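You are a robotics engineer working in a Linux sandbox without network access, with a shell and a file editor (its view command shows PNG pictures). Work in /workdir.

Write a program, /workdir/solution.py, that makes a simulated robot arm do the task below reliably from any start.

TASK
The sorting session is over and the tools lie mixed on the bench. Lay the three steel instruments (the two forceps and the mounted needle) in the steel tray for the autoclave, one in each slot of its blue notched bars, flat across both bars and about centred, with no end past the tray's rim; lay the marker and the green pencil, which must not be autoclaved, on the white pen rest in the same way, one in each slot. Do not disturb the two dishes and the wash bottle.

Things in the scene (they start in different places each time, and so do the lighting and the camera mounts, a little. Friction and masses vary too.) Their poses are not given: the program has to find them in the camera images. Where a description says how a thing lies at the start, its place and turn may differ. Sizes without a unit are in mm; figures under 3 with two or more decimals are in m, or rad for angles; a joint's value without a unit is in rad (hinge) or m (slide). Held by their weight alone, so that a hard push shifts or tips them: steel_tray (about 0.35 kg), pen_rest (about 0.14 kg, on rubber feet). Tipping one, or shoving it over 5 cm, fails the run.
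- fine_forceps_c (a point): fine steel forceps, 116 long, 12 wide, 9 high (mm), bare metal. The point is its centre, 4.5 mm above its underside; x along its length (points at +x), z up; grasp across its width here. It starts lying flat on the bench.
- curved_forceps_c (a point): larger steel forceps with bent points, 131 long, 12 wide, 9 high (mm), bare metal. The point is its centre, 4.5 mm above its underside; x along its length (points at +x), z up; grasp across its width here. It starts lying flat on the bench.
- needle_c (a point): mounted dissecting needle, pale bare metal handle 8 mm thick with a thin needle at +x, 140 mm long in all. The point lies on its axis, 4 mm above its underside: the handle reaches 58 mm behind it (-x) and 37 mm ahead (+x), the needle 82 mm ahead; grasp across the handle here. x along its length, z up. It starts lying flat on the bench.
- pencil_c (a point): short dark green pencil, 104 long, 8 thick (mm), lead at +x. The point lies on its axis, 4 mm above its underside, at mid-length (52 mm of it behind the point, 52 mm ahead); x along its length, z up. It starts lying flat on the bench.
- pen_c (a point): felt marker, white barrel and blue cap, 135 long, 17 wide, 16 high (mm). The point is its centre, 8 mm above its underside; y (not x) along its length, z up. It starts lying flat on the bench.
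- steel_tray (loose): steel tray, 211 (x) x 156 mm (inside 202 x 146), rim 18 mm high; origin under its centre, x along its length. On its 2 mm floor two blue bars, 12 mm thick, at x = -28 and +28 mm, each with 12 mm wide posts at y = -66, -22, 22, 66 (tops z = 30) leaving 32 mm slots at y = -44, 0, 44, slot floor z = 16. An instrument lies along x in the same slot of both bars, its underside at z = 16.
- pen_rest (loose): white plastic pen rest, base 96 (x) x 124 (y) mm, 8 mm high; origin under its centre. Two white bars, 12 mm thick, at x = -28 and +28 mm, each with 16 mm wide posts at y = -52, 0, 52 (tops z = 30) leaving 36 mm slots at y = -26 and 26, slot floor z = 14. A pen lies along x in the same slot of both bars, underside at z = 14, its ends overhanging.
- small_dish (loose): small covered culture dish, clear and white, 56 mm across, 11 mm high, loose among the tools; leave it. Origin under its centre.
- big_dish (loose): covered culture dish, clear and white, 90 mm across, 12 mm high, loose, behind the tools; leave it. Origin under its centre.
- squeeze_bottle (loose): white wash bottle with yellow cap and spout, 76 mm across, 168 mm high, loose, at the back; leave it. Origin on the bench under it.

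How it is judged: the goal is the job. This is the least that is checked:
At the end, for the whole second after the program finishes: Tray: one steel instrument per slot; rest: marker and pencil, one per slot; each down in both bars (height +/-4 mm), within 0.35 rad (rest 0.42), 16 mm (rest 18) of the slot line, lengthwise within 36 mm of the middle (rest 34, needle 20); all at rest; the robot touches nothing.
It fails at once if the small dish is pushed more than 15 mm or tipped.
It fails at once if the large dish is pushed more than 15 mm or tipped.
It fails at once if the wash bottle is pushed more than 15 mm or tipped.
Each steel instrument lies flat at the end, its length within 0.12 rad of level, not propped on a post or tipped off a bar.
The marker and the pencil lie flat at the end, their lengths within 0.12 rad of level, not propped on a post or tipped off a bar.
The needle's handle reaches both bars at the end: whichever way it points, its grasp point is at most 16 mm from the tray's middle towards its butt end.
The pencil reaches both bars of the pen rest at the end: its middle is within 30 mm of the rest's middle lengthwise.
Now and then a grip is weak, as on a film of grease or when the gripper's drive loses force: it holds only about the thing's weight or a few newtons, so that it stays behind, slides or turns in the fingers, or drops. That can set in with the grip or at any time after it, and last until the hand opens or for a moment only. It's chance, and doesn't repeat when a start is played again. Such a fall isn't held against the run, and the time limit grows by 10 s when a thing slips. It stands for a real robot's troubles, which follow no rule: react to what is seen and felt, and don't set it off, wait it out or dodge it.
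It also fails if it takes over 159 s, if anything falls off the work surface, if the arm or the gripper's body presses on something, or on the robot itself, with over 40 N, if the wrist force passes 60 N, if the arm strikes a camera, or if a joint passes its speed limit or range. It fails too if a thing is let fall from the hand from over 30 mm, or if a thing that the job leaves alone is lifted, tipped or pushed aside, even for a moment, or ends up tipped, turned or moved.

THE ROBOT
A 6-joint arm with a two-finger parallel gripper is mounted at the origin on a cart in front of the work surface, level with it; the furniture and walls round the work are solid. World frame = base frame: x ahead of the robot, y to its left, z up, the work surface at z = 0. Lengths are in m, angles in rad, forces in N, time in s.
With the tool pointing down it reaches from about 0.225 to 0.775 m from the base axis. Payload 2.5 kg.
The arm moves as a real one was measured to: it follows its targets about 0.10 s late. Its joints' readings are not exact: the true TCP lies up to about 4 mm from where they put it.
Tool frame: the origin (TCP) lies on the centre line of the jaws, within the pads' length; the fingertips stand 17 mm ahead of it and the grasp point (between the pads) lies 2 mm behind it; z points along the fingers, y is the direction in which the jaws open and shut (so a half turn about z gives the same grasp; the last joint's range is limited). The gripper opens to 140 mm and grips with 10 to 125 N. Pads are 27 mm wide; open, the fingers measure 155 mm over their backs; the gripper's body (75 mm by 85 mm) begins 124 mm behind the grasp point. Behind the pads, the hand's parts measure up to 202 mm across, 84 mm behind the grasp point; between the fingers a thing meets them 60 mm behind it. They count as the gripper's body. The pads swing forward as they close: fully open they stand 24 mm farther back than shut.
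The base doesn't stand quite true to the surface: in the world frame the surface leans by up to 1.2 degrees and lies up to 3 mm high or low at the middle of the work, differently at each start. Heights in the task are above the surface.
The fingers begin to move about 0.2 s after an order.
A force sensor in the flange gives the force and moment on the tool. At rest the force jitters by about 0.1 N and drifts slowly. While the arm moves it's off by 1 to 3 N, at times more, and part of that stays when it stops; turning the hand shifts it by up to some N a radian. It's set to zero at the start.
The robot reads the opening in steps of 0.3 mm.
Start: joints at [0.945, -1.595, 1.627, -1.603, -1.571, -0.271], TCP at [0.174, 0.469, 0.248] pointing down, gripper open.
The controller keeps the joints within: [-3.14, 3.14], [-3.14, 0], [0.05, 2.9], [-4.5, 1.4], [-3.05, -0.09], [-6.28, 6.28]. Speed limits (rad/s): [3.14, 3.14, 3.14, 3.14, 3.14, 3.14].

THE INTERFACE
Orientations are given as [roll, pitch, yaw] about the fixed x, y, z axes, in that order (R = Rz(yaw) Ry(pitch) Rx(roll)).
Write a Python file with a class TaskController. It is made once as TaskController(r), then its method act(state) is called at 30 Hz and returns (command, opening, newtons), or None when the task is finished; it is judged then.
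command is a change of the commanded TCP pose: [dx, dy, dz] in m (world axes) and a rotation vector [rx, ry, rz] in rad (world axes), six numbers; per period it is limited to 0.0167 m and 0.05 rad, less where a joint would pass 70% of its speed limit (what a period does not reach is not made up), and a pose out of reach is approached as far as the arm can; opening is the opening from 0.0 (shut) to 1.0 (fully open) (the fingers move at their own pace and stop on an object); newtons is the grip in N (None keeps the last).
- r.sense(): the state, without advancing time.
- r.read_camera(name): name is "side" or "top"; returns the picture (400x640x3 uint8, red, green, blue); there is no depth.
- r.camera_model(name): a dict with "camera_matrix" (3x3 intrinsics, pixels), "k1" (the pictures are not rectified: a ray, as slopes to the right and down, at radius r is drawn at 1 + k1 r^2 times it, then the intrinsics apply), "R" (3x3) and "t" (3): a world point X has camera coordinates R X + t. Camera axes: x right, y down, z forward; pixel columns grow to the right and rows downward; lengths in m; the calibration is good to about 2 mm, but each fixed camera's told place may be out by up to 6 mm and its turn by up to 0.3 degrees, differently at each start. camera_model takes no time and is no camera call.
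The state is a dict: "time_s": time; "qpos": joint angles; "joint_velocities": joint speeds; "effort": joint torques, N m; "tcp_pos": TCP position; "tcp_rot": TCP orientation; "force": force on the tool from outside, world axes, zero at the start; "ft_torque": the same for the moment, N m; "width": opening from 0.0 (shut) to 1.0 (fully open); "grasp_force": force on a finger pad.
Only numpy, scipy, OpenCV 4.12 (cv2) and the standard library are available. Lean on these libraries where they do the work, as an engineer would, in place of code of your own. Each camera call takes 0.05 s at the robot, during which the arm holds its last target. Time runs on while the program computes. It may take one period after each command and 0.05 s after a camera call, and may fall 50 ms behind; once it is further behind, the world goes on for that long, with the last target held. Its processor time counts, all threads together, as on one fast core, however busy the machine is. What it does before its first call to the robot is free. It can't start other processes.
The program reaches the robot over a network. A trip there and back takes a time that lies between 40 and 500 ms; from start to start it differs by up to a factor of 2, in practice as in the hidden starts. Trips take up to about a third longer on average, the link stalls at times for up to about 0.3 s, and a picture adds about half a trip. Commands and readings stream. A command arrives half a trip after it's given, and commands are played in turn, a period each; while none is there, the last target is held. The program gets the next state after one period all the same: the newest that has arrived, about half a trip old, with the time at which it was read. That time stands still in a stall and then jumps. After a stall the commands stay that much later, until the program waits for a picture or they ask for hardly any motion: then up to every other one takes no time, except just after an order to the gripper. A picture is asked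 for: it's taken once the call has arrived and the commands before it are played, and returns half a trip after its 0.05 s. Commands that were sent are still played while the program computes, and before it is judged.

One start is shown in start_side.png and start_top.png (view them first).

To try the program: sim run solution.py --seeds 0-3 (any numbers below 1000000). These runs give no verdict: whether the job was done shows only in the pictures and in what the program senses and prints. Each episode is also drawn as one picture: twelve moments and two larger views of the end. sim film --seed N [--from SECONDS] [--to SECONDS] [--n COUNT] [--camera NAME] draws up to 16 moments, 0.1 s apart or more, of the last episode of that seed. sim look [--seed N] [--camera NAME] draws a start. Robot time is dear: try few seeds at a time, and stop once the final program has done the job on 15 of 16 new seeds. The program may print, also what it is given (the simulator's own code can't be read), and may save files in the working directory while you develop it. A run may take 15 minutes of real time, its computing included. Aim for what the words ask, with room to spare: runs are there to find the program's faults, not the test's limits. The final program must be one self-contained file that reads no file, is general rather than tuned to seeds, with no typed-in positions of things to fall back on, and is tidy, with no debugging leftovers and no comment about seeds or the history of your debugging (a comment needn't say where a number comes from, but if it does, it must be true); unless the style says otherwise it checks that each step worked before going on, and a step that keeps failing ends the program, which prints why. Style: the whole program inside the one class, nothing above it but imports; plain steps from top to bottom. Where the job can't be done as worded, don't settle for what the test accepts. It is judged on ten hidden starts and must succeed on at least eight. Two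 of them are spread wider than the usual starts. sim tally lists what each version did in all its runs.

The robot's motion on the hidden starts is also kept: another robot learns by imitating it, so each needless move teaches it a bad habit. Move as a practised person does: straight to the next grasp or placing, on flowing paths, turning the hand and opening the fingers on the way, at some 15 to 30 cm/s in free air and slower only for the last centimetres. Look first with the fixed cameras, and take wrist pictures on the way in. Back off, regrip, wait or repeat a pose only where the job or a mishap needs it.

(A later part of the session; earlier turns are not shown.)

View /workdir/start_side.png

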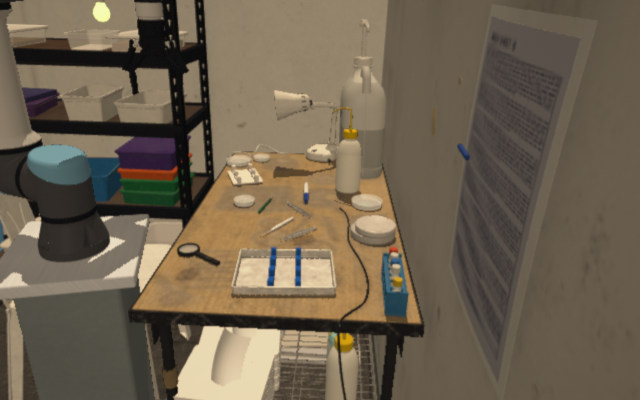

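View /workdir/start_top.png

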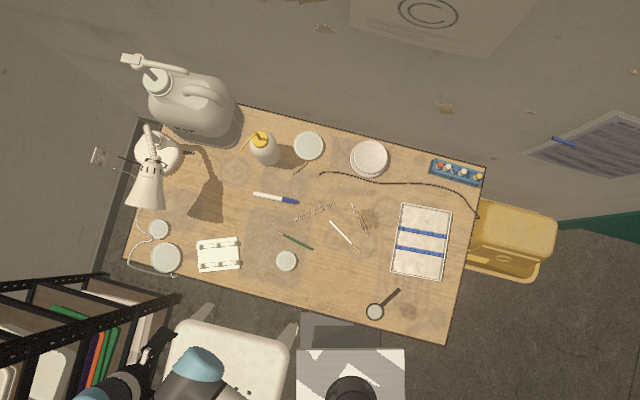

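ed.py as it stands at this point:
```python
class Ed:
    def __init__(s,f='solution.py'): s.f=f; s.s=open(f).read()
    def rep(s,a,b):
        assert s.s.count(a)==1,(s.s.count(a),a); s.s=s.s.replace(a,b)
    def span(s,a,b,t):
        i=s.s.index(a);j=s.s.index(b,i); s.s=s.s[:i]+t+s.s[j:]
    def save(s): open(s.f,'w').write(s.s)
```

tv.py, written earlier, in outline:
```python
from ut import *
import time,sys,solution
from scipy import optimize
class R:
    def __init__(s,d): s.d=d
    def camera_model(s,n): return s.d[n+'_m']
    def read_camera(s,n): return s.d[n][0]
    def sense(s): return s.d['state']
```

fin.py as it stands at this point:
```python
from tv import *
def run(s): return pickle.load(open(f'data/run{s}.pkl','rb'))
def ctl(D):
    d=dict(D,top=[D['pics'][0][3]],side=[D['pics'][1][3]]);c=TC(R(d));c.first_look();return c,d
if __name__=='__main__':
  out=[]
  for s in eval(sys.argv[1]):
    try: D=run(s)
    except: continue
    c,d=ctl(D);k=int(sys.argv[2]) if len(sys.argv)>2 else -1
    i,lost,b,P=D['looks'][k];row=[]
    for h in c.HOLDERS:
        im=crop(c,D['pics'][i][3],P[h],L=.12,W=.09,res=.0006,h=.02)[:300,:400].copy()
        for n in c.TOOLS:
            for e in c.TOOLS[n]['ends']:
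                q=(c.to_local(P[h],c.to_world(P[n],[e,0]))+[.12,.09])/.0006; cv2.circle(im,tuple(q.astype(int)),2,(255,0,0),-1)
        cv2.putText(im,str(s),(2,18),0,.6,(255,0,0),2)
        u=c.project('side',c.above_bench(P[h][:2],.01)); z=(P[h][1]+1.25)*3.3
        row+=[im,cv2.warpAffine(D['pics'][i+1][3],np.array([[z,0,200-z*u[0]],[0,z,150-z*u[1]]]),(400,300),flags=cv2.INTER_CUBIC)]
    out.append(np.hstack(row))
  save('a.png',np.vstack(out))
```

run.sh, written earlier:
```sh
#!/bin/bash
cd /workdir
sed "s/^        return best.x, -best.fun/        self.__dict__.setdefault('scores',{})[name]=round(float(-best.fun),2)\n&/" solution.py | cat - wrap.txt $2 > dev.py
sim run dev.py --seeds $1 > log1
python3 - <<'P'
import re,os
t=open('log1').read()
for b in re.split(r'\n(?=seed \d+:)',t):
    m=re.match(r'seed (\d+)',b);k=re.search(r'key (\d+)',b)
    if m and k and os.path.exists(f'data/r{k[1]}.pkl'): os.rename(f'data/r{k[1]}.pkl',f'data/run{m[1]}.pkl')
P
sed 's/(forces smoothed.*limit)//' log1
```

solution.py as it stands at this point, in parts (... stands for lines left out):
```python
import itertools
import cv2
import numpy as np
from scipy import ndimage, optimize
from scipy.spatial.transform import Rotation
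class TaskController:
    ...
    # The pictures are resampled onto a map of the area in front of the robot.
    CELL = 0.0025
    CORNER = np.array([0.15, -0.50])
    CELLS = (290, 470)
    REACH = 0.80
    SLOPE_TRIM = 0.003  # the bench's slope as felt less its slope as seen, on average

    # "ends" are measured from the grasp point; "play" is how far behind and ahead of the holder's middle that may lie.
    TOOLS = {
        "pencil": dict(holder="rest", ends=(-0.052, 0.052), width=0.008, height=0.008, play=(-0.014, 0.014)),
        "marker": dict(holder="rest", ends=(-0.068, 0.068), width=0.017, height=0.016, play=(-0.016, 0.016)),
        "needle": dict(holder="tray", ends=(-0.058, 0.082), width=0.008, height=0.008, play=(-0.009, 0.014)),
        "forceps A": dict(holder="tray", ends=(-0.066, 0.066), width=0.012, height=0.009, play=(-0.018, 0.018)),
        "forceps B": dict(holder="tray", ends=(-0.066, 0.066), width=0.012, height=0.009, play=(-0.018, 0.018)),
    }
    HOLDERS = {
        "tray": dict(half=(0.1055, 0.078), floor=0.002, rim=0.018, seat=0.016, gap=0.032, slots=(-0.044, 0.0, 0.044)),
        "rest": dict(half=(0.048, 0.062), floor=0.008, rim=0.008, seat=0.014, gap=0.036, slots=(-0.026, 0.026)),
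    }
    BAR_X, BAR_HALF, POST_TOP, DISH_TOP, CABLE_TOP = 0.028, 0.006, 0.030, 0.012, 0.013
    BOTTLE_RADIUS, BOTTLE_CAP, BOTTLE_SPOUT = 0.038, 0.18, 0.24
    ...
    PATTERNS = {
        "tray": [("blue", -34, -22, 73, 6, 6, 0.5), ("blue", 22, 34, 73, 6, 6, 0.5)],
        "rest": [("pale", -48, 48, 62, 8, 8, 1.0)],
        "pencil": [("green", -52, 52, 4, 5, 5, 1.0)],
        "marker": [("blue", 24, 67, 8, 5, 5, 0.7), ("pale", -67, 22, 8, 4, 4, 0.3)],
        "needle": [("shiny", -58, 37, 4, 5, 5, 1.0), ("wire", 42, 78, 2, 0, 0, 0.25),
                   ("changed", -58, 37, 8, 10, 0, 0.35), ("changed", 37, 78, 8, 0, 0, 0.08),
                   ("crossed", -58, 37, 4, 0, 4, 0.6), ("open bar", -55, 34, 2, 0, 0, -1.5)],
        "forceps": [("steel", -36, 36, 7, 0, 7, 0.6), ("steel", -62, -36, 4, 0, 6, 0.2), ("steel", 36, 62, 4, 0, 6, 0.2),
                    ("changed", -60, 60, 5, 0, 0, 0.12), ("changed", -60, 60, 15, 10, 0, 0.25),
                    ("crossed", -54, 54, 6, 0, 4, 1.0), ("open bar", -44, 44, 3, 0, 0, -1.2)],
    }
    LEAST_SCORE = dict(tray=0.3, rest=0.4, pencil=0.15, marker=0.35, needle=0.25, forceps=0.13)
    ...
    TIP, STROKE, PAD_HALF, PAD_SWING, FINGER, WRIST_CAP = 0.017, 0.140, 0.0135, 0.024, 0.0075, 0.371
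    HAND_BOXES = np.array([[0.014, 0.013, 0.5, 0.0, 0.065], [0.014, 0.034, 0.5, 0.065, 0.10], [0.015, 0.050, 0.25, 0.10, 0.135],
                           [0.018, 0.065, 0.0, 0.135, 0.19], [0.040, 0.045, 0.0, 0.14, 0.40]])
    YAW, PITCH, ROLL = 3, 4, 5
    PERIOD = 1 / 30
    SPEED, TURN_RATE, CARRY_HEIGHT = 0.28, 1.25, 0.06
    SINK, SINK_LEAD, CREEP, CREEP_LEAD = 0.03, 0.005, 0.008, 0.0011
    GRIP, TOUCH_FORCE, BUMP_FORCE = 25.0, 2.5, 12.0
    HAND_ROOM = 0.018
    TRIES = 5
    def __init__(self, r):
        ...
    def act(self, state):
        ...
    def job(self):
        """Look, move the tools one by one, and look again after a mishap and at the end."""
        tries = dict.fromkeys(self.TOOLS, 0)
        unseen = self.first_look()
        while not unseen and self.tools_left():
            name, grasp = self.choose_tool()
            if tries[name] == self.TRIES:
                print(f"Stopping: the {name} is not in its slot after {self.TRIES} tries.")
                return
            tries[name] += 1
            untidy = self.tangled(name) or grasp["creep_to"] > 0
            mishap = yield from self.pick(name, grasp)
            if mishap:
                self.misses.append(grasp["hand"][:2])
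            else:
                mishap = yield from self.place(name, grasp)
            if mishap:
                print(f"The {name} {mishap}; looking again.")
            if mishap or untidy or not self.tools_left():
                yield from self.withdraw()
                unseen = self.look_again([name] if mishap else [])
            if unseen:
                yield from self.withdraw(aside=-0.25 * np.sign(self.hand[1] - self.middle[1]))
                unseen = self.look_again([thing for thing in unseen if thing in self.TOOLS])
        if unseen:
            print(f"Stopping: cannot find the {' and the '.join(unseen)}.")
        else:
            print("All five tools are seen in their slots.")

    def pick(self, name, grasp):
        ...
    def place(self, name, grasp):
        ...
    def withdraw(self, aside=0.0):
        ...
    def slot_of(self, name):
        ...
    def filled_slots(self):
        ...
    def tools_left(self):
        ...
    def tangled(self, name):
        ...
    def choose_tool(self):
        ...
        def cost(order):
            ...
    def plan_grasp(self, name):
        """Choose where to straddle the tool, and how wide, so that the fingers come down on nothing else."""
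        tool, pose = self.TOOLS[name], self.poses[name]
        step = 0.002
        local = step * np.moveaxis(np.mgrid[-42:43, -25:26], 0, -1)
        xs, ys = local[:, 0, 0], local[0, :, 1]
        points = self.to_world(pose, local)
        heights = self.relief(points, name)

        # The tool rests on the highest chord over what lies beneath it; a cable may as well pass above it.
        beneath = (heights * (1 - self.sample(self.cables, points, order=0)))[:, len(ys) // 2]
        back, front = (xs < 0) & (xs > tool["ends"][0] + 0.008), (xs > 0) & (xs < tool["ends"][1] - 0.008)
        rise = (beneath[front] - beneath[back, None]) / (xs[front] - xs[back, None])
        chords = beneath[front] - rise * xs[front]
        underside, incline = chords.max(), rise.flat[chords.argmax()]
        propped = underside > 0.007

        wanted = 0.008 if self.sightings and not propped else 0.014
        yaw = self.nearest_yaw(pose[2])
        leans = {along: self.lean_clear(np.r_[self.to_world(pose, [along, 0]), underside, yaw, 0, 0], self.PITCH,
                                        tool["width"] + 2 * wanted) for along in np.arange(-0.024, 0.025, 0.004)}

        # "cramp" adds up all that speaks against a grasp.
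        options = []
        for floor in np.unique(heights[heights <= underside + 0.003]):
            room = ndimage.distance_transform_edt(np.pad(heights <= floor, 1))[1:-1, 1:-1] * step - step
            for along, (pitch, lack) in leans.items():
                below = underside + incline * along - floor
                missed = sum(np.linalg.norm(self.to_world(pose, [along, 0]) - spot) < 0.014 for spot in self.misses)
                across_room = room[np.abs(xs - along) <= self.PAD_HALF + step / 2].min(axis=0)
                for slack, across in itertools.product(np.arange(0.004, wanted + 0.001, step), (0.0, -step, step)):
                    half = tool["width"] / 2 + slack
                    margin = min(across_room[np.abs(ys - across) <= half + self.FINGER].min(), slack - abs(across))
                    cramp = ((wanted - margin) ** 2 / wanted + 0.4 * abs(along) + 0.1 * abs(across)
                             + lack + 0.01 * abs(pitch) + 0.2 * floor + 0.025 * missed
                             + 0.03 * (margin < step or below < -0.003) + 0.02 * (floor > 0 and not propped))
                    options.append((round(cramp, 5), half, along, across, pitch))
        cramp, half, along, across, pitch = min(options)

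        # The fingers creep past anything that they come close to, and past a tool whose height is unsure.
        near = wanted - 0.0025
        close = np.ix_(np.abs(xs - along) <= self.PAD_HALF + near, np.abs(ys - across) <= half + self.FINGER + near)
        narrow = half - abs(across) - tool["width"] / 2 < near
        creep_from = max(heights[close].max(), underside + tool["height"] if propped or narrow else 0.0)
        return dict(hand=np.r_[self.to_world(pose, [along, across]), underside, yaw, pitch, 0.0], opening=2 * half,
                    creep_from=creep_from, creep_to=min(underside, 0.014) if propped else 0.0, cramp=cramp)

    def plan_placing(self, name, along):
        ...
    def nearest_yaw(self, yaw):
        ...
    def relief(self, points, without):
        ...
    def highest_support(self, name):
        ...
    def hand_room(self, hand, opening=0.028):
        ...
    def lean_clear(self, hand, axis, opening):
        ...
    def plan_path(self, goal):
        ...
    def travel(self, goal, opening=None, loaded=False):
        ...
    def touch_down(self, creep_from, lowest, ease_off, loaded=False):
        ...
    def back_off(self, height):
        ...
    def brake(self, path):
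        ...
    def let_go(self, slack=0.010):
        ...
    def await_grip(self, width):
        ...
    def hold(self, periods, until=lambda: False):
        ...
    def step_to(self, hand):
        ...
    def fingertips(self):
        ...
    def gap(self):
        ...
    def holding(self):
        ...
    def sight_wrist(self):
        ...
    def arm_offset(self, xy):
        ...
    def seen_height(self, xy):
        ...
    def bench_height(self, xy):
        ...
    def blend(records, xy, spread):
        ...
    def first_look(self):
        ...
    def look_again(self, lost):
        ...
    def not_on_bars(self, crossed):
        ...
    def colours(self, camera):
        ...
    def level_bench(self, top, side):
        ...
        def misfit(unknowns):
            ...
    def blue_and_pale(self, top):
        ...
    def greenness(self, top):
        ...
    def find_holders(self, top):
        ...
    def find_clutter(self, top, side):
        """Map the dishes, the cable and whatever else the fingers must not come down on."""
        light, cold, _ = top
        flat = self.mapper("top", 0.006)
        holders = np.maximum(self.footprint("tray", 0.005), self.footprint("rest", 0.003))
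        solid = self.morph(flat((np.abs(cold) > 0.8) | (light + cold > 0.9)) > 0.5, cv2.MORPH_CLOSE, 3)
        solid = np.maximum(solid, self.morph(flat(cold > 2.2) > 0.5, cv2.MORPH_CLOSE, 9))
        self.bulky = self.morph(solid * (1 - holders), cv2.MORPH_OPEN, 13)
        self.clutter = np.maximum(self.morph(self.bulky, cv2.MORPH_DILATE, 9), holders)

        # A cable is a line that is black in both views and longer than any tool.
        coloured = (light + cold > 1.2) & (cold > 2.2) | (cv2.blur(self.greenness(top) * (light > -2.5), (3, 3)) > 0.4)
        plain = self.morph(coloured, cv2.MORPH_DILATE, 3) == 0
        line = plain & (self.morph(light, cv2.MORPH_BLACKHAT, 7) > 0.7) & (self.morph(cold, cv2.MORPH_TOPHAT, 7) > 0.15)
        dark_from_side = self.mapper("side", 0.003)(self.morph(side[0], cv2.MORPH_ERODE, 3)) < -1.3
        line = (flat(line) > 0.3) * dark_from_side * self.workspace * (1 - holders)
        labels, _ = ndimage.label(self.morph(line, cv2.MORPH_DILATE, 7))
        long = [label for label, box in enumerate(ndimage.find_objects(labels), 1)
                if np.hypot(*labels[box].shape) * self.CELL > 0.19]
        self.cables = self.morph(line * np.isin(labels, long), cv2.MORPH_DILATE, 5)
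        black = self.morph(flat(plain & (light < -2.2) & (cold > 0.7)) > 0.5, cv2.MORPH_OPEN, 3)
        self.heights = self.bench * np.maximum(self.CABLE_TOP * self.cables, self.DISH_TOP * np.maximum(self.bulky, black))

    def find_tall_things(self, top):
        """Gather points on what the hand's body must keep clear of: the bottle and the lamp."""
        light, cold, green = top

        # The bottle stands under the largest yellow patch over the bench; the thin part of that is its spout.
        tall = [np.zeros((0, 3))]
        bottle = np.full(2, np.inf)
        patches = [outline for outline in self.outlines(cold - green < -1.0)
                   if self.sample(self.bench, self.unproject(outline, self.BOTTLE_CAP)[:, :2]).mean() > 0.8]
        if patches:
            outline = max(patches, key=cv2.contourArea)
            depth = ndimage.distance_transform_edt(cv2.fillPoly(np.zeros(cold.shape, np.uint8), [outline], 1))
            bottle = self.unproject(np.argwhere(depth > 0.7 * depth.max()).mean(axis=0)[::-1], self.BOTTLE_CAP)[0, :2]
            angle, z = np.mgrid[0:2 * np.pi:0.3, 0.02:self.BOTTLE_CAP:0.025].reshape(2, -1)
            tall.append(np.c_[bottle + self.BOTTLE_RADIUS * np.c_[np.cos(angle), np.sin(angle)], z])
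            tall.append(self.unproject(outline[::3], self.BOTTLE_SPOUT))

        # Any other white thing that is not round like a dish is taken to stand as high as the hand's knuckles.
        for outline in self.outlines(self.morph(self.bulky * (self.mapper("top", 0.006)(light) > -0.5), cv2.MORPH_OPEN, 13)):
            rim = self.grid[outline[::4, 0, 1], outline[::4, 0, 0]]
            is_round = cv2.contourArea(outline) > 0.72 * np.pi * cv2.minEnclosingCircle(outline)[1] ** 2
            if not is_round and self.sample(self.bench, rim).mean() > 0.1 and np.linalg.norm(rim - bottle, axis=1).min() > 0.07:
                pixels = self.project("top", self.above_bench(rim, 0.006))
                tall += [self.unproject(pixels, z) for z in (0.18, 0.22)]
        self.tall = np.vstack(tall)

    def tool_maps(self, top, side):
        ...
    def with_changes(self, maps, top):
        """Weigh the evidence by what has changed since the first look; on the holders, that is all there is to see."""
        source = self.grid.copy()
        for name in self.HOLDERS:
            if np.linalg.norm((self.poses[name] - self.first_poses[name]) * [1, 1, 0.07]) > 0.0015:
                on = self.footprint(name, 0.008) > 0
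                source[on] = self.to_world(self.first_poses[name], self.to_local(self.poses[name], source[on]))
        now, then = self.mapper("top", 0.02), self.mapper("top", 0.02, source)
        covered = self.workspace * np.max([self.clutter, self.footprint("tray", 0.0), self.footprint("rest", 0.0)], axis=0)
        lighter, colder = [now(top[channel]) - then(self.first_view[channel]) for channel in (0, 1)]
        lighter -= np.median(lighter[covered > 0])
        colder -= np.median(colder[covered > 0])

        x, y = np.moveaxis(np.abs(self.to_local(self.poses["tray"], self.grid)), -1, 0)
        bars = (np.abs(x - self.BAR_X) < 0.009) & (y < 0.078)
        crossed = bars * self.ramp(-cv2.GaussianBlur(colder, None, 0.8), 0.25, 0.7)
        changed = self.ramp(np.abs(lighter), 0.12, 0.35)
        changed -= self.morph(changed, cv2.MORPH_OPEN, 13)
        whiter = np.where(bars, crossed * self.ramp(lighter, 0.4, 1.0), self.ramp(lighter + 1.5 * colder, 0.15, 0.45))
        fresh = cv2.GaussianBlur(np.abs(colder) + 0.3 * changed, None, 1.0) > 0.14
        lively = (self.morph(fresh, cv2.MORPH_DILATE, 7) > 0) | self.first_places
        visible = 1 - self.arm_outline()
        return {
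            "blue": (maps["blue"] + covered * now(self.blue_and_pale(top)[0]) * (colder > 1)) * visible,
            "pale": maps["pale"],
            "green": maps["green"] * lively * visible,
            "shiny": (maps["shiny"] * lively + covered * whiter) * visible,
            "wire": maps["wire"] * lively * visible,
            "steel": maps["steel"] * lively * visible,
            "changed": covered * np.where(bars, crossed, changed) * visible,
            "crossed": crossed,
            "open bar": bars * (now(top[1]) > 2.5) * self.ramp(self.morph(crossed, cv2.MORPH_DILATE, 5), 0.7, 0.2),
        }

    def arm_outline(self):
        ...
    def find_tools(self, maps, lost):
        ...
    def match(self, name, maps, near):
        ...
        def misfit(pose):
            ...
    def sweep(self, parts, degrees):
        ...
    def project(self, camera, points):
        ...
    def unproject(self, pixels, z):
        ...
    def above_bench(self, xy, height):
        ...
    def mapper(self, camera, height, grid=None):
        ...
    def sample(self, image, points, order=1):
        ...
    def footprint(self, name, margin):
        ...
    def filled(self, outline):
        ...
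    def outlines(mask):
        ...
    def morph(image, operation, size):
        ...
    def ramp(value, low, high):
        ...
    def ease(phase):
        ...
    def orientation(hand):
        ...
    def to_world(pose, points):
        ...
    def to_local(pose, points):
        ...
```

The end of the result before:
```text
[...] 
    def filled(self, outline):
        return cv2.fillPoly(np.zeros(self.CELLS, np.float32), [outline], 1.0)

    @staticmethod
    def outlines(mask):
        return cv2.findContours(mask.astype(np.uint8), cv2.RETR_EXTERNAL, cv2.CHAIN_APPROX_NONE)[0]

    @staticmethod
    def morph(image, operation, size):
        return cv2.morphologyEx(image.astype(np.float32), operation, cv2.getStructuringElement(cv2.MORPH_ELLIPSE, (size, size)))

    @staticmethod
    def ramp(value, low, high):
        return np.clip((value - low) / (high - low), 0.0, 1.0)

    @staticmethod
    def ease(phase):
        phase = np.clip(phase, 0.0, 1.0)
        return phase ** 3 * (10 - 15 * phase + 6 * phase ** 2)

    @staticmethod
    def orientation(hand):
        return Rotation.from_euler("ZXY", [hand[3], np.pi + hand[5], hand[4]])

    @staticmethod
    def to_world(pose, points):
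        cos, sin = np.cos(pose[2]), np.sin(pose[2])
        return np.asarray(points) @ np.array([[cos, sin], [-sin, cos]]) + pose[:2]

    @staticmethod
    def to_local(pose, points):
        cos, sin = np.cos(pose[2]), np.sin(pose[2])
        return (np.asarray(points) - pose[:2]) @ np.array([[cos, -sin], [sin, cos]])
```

```bash
cd /workdir; export OMP_NUM_THREADS=1; sed -i 's/relief/ease_off/g' wrap.txt; python3 - <<'E'
from ed import *
e=Ed()
e.rep('np.arange(-0.024, 0.025, 0.004)','np.arange(-0.032, 0.033, 0.004)')
e.rep('[:, :2]).mean() > 0.8]','[:, :2]).mean() > 0.35]')
e.rep('''            untidy = self.tangled(name) or grasp["creep_to"] > 0
''','''            needs_check = self.tangled(name) or grasp["creep_to"] > 0
''');e.rep('mishap or untidy or','mishap or needs_check or')
e.rep('''        x, y = np.moveaxis(np.abs(self.to_local(self.poses["tray"], self.grid)), -1, 0)
''','''        # An instrument hides the blue of a bar where it crosses it; its shadow does not.
        x, y = np.moveaxis(np.abs(self.to_local(self.poses["tray"], self.grid)), -1, 0)
''')
e.save()
E
python3 tv.py '[33,15,18,6]' | cut -c1-170 | tee log2; grep -q 'pencil op16 fl13 cr42' log2 || ./run.sh 33-33
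```

```text
33 [] 0.94 0.033 [-0.8  -0.26] [0.78, 0.96, 0.66, 0.73, 0.83, 0.38, 0.34, 0.09, 0.17] 522
     | pencil op20 fl0 cr13 [32. -0.] p0 r49 [tray0.044 roll12 lack0]
15 [] 0.94 0.04 [0.13 0.81] [0.76, 0.95, 0.53, 0.66, 0.78, 0.38, 0.36, 0.05, 0.19] 425
     | needle op24 fl0 cr0 [0. 0.] p0 r289 [rest-0.026 roll-6 lack0]
18 [] 0.99 0.035 [1.07 0.29] [0.8, 0.96, 0.63, 0.74, 0.87, 0.42, 0.35, 0.06, 0.18] 511
     | pencil op16 fl8 cr5 [-0.  2.] p0 r171 [tray0.0 roll6 lack0] [tray0.044 roll18 lack0]
6 [] 0.99 0.036 [-0.49 -0.06] [0.76, 0.96, 0.56, 0.72, 0.8, 0.37, 0.33, 0.06, 0.19] 430
     | pencil op16 fl8 cr2 [0. 0.] p0 r171 [tray-0.044 roll-18 lack0] [rest-0.026 roll-24 lack2] [rest0.026 roll-12 lack0]
seed 33: ran (50.13 s, 1.7 s of it while the program computed)
  peaks : {'wrist_N': 29.07, 'joint_speed': 0.49}
  printed:
    key 985440
    6.1 pick needle [413.  124.3] p0 op36 fl0 creep 7.4/21.0 1.8s gap 5.7 F27 al-0 sight [array([ 0.1, -0. ])]
    9.8   place creep 3.3/9.0 1.2s roll12 err [ 0. -0.  0.]
         needle 0.55 at [ 0.5 46.8] meant [ 0.2 44.1] -0.8 0.044
         forceps A 0.38 at [ -38.7 -192.8] meant [ -36.7 -193.2] -8.5 None
         forceps B 0.4 at [  -4.6 -272.4] meant [ -11.1 -277.7] 40.0 None
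         set() holders moved [array([0.1, 0.1, 0.1]), array([0., 0., 0.])]
    16.5 pick forceps B [490.6  92.6] p0 op28 fl0 creep 1.9/6.7 0.9s gap 10.1 F27 al-0 sight [array([0.7, 0.1])]
    19.9   place creep 2.7/7.8 1.1s roll0 err [0. 0. 0.]
    22.6 pick forceps A [516.9  10.1] p0 op28 fl0 creep 1.7/6.8 0.6s gap 10.1 F27 al0 sight [array([1. , 0.1])]
    25.4   place creep 2.1/5.9 1.0s roll0 err [0. 0. 0.]
    29.0 pick marker [548.4 233. ] p0 op33 fl0 creep 2.6/7.8 0.8s gap 13.9 F25 al0 sight [array([-0.4, -0. ])]
    32.9   place creep 2.8/6.5 1.7s roll0 err [-0.  0.  0.]
    36.4 pick pencil [652.4 100.3] p0 op20 fl0 creep 2.4/8.0 0.9s gap 6.0 F26 al32 sight [array([-0.9,  0.6])]
    37.1   place  roll0 err [  8.5 -13.4  -2.1]
    The pencil slipped from the fingers; looking again.
         pencil 0.66 at [ 151.6 -309.5] meant [  4.2 -26. ] -25.4 None
         marker 0.66 at [ 3.5 28.5] meant [ 0.4 26. ] -2.9 0.026
         forceps A 0.32 at [  3.2 -43.8] meant [ -0.  -44.1] -3.5 -0.044
         forceps B 0.29 at [ 1.7 -3.3] meant [-0.  -0.1] -0.5 0.0
         set() holders moved [array([0.1, 0. , 0.1]), array([-0.3, -0.1,  0.2])]
    43.1 pick pencil [653.8 102.4] p0 op20 fl0 creep 1.2/5.4 0.6s gap 6.3 F26 al28 sight [array([-0.7,  0.6])]
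    46.6   place creep 1.3/5.7 1.0s roll0 err [-0.  0.  0.]
         pencil 0.58 at [  6.3 -26.2] meant [  3.8 -26. ] 0.3 -0.026
         set() holders moved [array([ 0. , -0.1,  0.1]), array([-0.1, -0. ,  0.2])]
    All five tools are seen in their slots.
seed 33 drawn, picture: /workdir/pics/film_63_33.png
1 run
```

```bash
cd /workdir; export OMP_NUM_THREADS=1; python3 - <<'E'
from ed import *
e=Ed()
e.span('        # The bottle stands','        if patches:','''        # The bottle's top is the largest of the small yellow patches over the bench; the thin part of that is its spout.
        tall = [np.zeros((0, 3))]
        bottle = np.full(2, np.inf)
        patches = [outline for outline in self.outlines(cold - green < -1.0) if cv2.contourArea(outline) < 500
                   and self.sample(self.bench, self.unproject(outline, self.BOTTLE_CAP)[:, :2]).mean() > 0.6]
''')
e.save()
E
python3 -c "
from tv import *
out=[]
for s in range(40):
  d=load(s);c=TC(R(d));u=c.first_look();l,co,g=c.colours('top')
  print(s,u,sorted([int(cv2.contourArea(o)) for o in c.outlines(co-g<-1) if c.sample(c.bench,c.unproject(o,.18)[:,:2]).mean()>.3])[-3:],end=' | ')
  im=cv2.resize(d['top'][0],None,fx=2,fy=2)
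  for p in c.project('top',c.tall): cv2.circle(im,tuple((p*2+.5).astype(int)),0,(255,0,255))
  out.append(im[190:400,390:630])
save('b.png',tile(out,8))"
```

View /workdir/pics/b.png

```text
0 [] [19, 215, 2220] | 1 [] [17, 215, 2168] | 2 [] [20, 218, 2248] | 3 [] [19, 197, 2216] | 4 [] [18, 205, 2081] | 5 [] [16, 198, 2080] | 6 [] [19, 215, 2249] | 7 [] [18, 220, 1864] | 8 [] [16, 199, 1857] | 9 [] [18, 217, 2245] | 10 [] [18, 204, 2186] | 11 [] [19, 220, 2313] | 12 [] [16, 205, 2214] | 13 [] [18, 223, 2291] | 14 [] [25, 55, 2352] | 15 [] [19, 209, 2326] | 16 [] [16, 195, 1956] | 17 [] [16, 213, 2159] | 18 [] [17, 207, 2334] | 19 [] [17, 210, 2284] | 20 [] [14, 227, 1445] | 21 [] [18, 195, 2273] | 22 [] [15, 190, 1847] | 23 [] [18, 208, 2170] | 24 [] [19, 217, 1717] | 25 [] [16, 214, 2156] | 26 [] [16, 217, 2328] | 27 [] [17, 196, 2177] | 28 [] [18, 221, 2290] | 29 [] [17, 210, 2243] | 30 [] [17, 206, 2283] | 31 [] [15, 201, 2137] | 32 [] [17, 198, 2145] | 33 [] [19, 207, 2336] | 34 [] [18, 210, 1848] | 35 [] [18, 209, 2031] | 36 [] [19, 196, 1805] | 37 [] [19, 201, 2070] | 38 [] [16, 218, 2380] | 39 [] [19, 203, 1985] |
```

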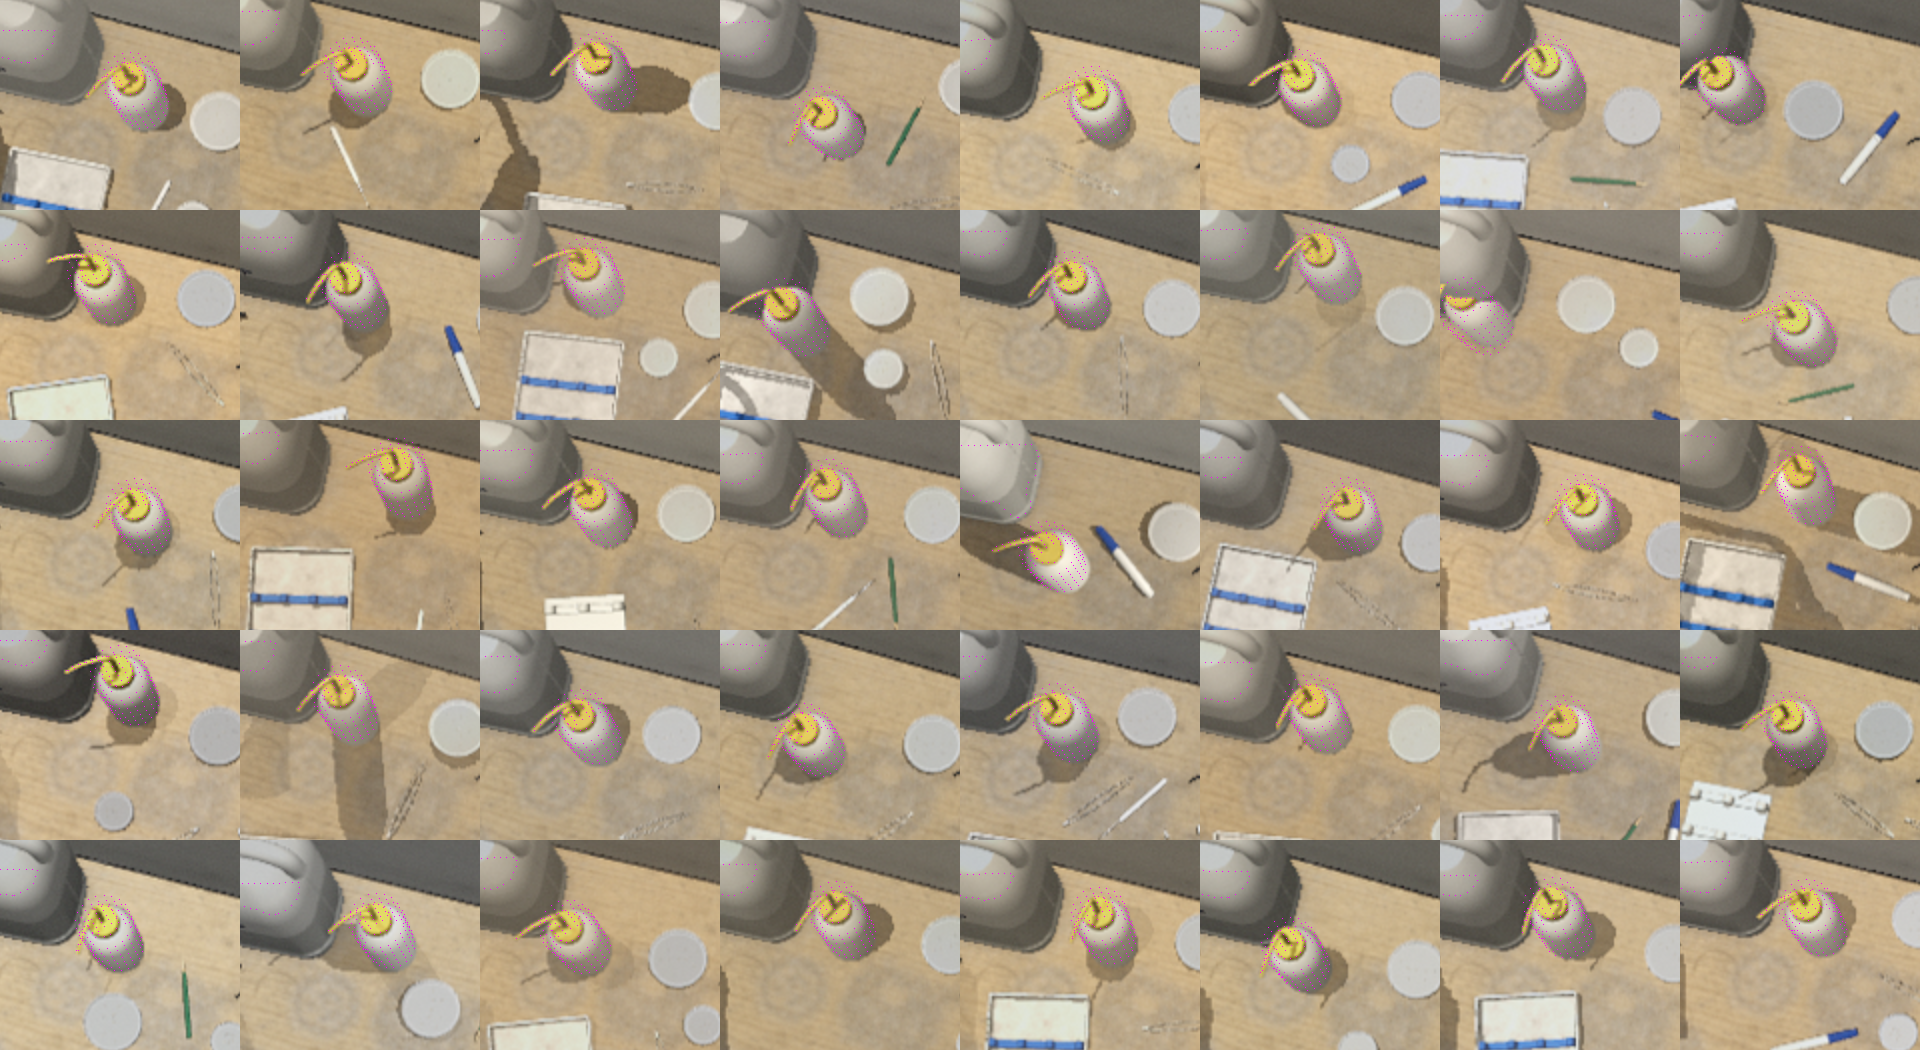

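```bash
cd /workdir; md5sum solution.py; sim run solution.py --seeds 1000-1007 | tee final1 | sed 's/(forces smoothed.*limit)//' | grep -v drawn
cat > ends.py <<'E'
import re,sys,cv2,numpy as np
out=[]
for s,f in re.findall(r'seed (\d+) drawn, picture: (\S+)',open(sys.argv[1]).read()):
    im=cv2.imread(f)[675:]
    a=cv2.resize(im[140:350,130:470],None,fx=2.8,fy=2.8,interpolation=cv2.INTER_CUBIC)[70:560];cv2.putText(a,s,(5,25),0,.9,(0,0,255),2);out.append(a)
cv2.imwrite('pics/a.png',np.vstack([np.hstack(out[i:i+2]) for i in range(0,len(out),2)]))
E
python3 ends.py final1
```

View /workdir/pics/a.png

```text
85768bf05a832f1f7d3dbe0fa84683dc  solution.py
seed 1000: ran (41.17 s, 1.32 s of it while the program computed)
  peaks : {'wrist_N': 18.87, 'joint_speed': 0.38}
  printed:
    All five tools are seen in their slots.
seed 1001: ran (46.87 s, 1.82 s of it while the program computed)
  peaks : {'wrist_N': 19.97, 'joint_speed': 0.55}
  printed:
    The forceps A slipped from the fingers; looking again.
    All five tools are seen in their slots.
seed 1002: ran (40.51 s, 1.34 s of it while the program computed)
  peaks : {'wrist_N': 21.65, 'joint_speed': 0.5}
  printed:
    All five tools are seen in their slots.
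seed 1003: ran (41.93 s, 1.44 s of it while the program computed)
  peaks : {'wrist_N': 19.74, 'joint_speed': 0.51}
  printed:
    All five tools are seen in their slots.
seed 1004: ran (79.07 s, 5.52 s of it while the program computed)
  peaks : {'wrist_N': 23.37, 'joint_speed': 0.5}
  printed:
    The forceps B slipped from the fingers; looking again.
    The pencil slipped from the fingers; looking again.
    The needle was not gripped; looking again.
    The needle was not gripped; looking again.
    The needle was not gripped; looking again.
    The needle was not gripped; looking again.
    The needle was not gripped; looking again.
    Stopping: the needle is not in its slot after 5 tries.
seed 1005: ran (46.6 s, 1.86 s of it while the program computed)
  peaks : {'wrist_N': 18.73, 'joint_speed': 0.48}
  printed:
    The forceps B slipped from the fingers; looking again.
    The grip on the forceps A is weak; gripping again.
    All five tools are seen in their slots.
seed 1006: ran (42.33 s, 1.18 s of it while the program computed)
  peaks : {'wrist_N': 17.19, 'joint_speed': 0.53}
  printed:
    All five tools are seen in their slots.
seed 1007: ran (43.73 s, 1.27 s of it while the program computed)
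  peaks : {'wrist_N': 18.5, 'joint_speed': 0.49}
  printed:
    All five tools are seen in their slots.
8 run
```

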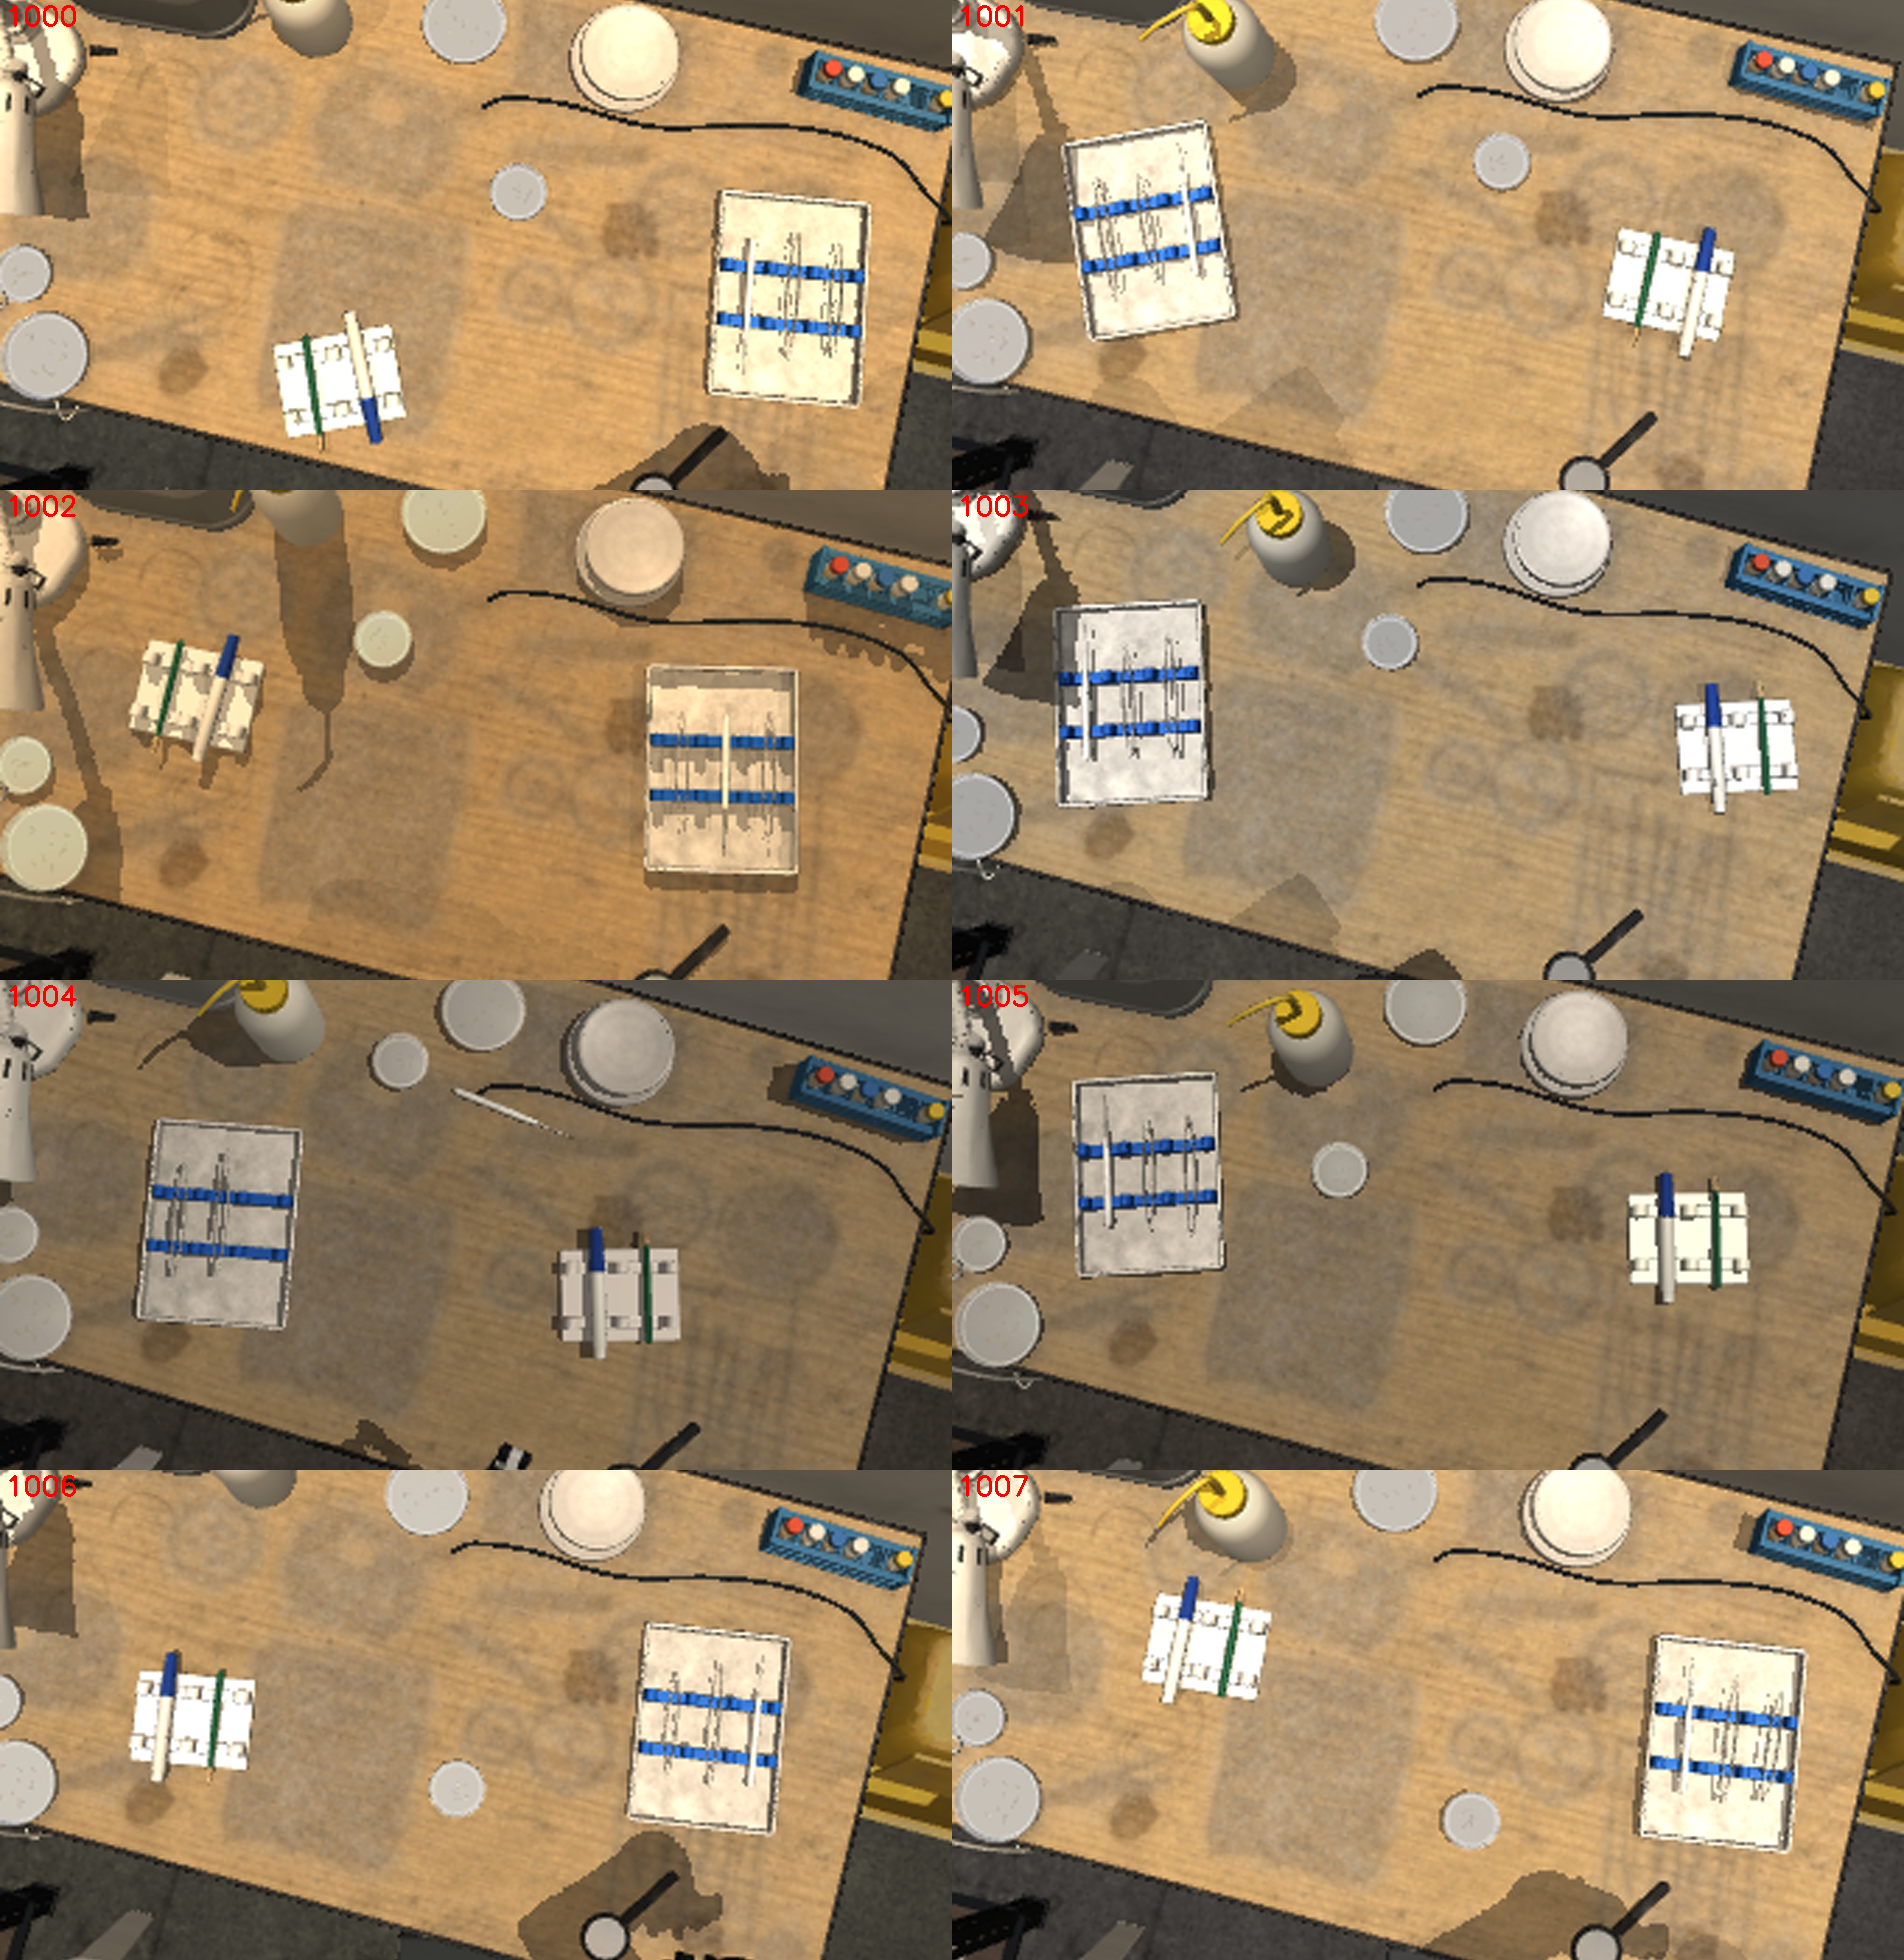

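```bash
cd /workdir; export OMP_NUM_THREADS=1; cat > only.txt <<'E'

_B2=TaskController
class TaskController(_B2):
    def tools_left(s): return [n for n in super().tools_left() if n in ('marker','needle')]
E
./run.sh 1004-1004 only.txt | grep -v holders; python3 -c "
from fin import *
D=run(1004);c,d=ctl(D);P=c.poses['needle'];print(P)
out=[]
for cam in ('top','side'):
    im=crop(c,d[cam][0],P,cam,L=.1,W=.05,res=.0003,h=.004).copy();out.append(im)
y,x=np.mgrid[-.05:.05:.0003,-.1:.1:.0003];h=c.relief(c.to_world(P,np.stack([x,y],-1)),'needle');o=out[0].copy();o[h>0,0]=255;out.append(o)
save('a.png',tile(out,1))
L=D['log']
for (s0,h0,o0),(s1,h1,o1) in zip(L,L[1:]):
  if o0>0 and o1==0: print((c.to_local(P,h1[:2])*1e3).round(),round(h1[2]*1e3,1))
"
```

View /workdir/pics/a.png

```text
seed 1004: ran (45.79 s, 4.81 s of it while the program computed)
  peaks : {'wrist_N': 15.22, 'joint_speed': 0.28}
  printed:
    key 573447
    7.4 pick marker [528.2  81.2] p0 op45 fl0 creep 9.7/21.0 2.4s gap 13.3 F26 al-7 sight [array([2.7, 7.1])]
    11.2   place creep 2.6/6.4 1.7s roll0 err [ 0.  0. -0.]
    14.6 pick needle [644.9  49.9] p0 op16 fl13 creep 3.1/20.3 1.1s gap 0.0 F0 al0 sight [array([1.4, 8.2])]
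    The needle was not gripped; looking again.
         marker 0.74 at [  6.2 -28.2] meant [  4.4 -26. ] -0.1 -0.026
    20.9 pick needle [641.   34.3] p0 op16 fl8 creep -0.9/15.3 0.3s gap 0.0 F0 al0 sight [array([1.8, 7.9])]
    The needle was not gripped; looking again.
         forceps A 0.38 at [-143.4  -82.4] meant [-144.   -80.5] -72.3 None
    27.9 pick needle [645.   49.9] p0 op16 fl13 creep 3.0/20.3 1.0s gap 0.0 F0 al0 sight [array([1.6, 8.2])]
    The needle was not gripped; looking again.
         forceps A 0.39 at [-143.7  -81.3] meant [-143.4  -82.4] -72.5 None
    34.0 pick needle [641.   34.3] p0 op16 fl8 creep -1.1/15.3 0.1s gap 0.0 F0 al0 sight [array([1.8, 8. ])]
    The needle was not gripped; looking again.
         forceps B 0.31 at [ 112.6 -236.7] meant [ 112.8 -235.4] 82.9 None
    41.0 pick needle [652.7  64. ] p0 op16 fl13 creep 3.0/20.4 1.0s gap 0.0 F0 al0 sight [array([1.3, 8.2])]
    The needle was not gripped; looking again.
    Stopping: the needle is not in its slot after 5 tries.
seed 1004 drawn, picture: /workdir/pics/film_72_1004.png
1 run
[0.648 0.053 4.338]
[  18. -122.] 0.1
[-4. -2.] 13.6
[12. -1.] 12.3
[-4. -3.] 13.6
[12. -1.] 12.5
[-20.  -1.] 14.0
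```

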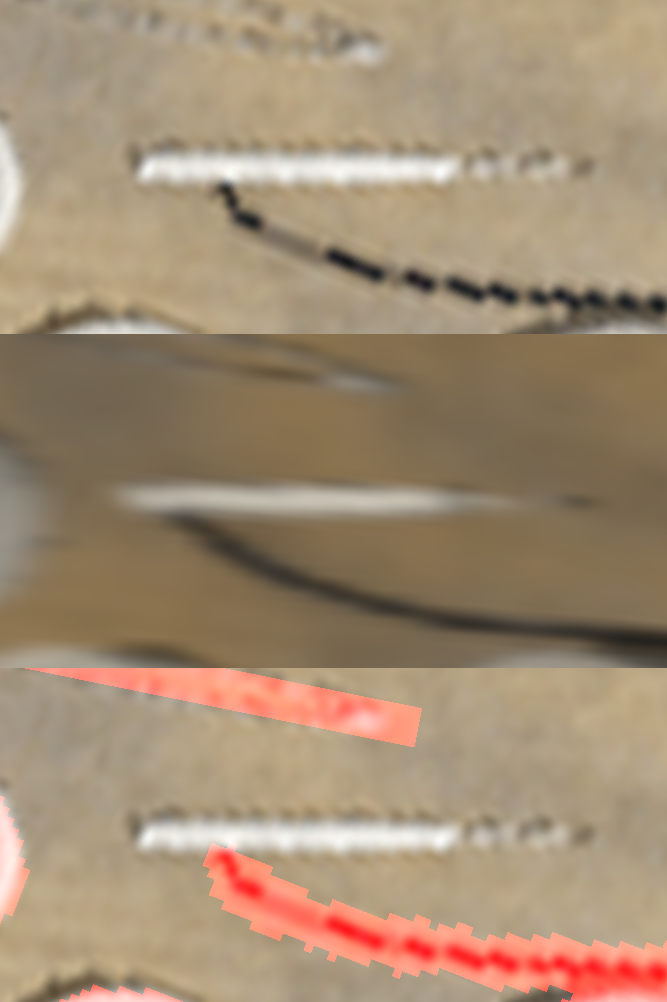

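```bash
cd /workdir; export OMP_NUM_THREADS=1; python3 - <<'E'
from ed import *
e=Ed()
e.rep('''        black = self.morph(flat(plain''','''
        # The insides of its bends stop the fingers too.
        self.cable_bends = self.cables.copy()
        cells = np.argwhere(self.cables)[:, ::-1].astype(np.int32)
        for cell in cells[::20]:
            cv2.fillConvexPoly(self.cable_bends, cv2.convexHull(cells[np.hypot(*(cells - cell).T) * self.CELL < 0.085]), 1.0)
        black = self.morph(flat(plain''')
e.rep('self.CABLE_TOP * self.cables','self.CABLE_TOP * self.cable_bends')
e.rep('self.sample(self.cables, points','self.sample(self.cable_bends, points')
e.rep('np.mgrid[-42:43, -25:26]','np.mgrid[-50:51, -25:26]')
e.span('        leans = {along','        cramp, half, along, across, pitch = min','''        rooms = {floor: ndimage.distance_transform_edt(np.pad(heights <= floor, 1))[1:-1, 1:-1] * step - step
                 for floor in np.unique(heights[heights <= underside + 0.003])}

        # Try grasps from the middle outwards; "cramp" adds up all that speaks against one.
        options = []
        for along in sorted((x for x in xs[::2] if tool["grip"][0] < x < tool["grip"][1]), key=abs):
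            off_centre = 0.4 * abs(along)
            if options and off_centre > min(options)[0]:
                break
            spot = self.to_world(pose, [along, 0])
            pitch, lack = self.lean_clear(np.r_[spot, underside, yaw, 0, 0], self.PITCH, tool["width"] + 2 * wanted)
            missed = sum(np.linalg.norm(spot - miss) < 0.014 for miss in self.misses)
            for floor, room in rooms.items():
                too_high = floor > underside + incline * along + 0.003 and floor > 0
                across_room = room[np.abs(xs - along) <= self.PAD_HALF + step / 2].min(axis=0)
                for slack, across in itertools.product(np.arange(0.004, wanted + 0.001, step), (0.0, -step, step)):
                    half = tool["width"] / 2 + slack
                    margin = min(across_room[np.abs(ys - across) <= half + self.FINGER].min(), slack - abs(across))
                    cramp = ((wanted - margin) ** 2 / wanted + off_centre + 0.1 * abs(across)
                             + lack + 0.01 * abs(pitch) + 0.2 * floor + 0.03 * missed
                             + 0.04 * (margin < step / 2 or too_high) + 0.02 * (floor > 0 and not propped))
                    options.append((round(cramp, 5), half, along, across, pitch))
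''')
e.span('    # "ends" are','    HOLDERS','''    # Lengthwise spans: "ends" and the part fit to "grip" from the grasp point, and its "play" about the holder's middle.
    FORCEPS = dict(holder="tray", width=0.012, height=0.009, ends=(-0.066, 0.066), grip=(-0.05, 0.05), play=(-0.018, 0.018))
    TOOLS = {
        "pencil": dict(holder="rest", width=0.008, height=0.008, ends=(-0.052, 0.052), grip=(-0.05, 0.05), play=(-0.014, 0.014)),
        "marker": dict(holder="rest", width=0.017, height=0.016, ends=(-0.068, 0.068), grip=(-0.062, 0.062), play=(-0.016, 0.016)),
        "needle": dict(holder="tray", width=0.008, height=0.008, ends=(-0.058, 0.082), grip=(-0.058, 0.034), play=(-0.009, 0.014)),
        "forceps A": FORCEPS,
        "forceps B": FORCEPS,
    }
''')
e.save()
E
python3 -c "
from fin import *
D=run(1004);pickle.dump(dict(top_m=D['top_m'],side_m=D['side_m'],state=D['state'],top=[D['pics'][0][3]],side=[D['pics'][1][3]]),open('data/p1004.pkl','wb'))"
python3 tv.py 'list(range(40))+[1004]' >log2; grep -v '^ ' log2 | grep -vc '\[\] '; grep -B1 '|' log2 | cut -c1-150 | grep -v '^--' | sed 's/ \[\] .*//' | paste - -
```

```text
0
1	     | needle op24 fl0 cr1 [0. 0.] p6 r28
3	     | pencil op24 fl0 cr3 [0. 0.] p18 r27 [rest-0.026 roll-6 lack0]
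4	     | forceps B op28 fl0 cr5 [0. 0.] p30 r19 [rest0.026 roll6 lack0]
6	     | pencil op16 fl8 cr2 [0. 0.] p0 r58 [tray-0.044 roll-18 lack0]
15	     | pencil op24 fl0 cr13 [16. -0.] p-30 r15 | needle op24 fl0 cr0 [0. 0.] p0 r165
18	     | pencil op16 fl8 cr5 [-0.  2.] p0 r334
19	     | pencil op20 fl0 cr0 [0. 0.] p0 r48
20	     | marker op33 fl0 cr3 [0. 0.] p18 r29 [rest0.026 roll6 lack0]
22	     | forceps B op28 fl0 cr4 [0. 0.] p24 r20
25	     | needle op24 fl0 cr0 [0. 0.] p0 r274
28	     | forceps A op28 fl0 cr3 [0. 0.] p-18 r25
33	     | pencil op24 fl0 cr14 [36. -0.] p0 r81
39	     | forceps B op20 fl13 cr5 [-0.  2.] p0 r98
1004	     | needle op16 fl13 cr27 [-56.   0.] p0 r112
```

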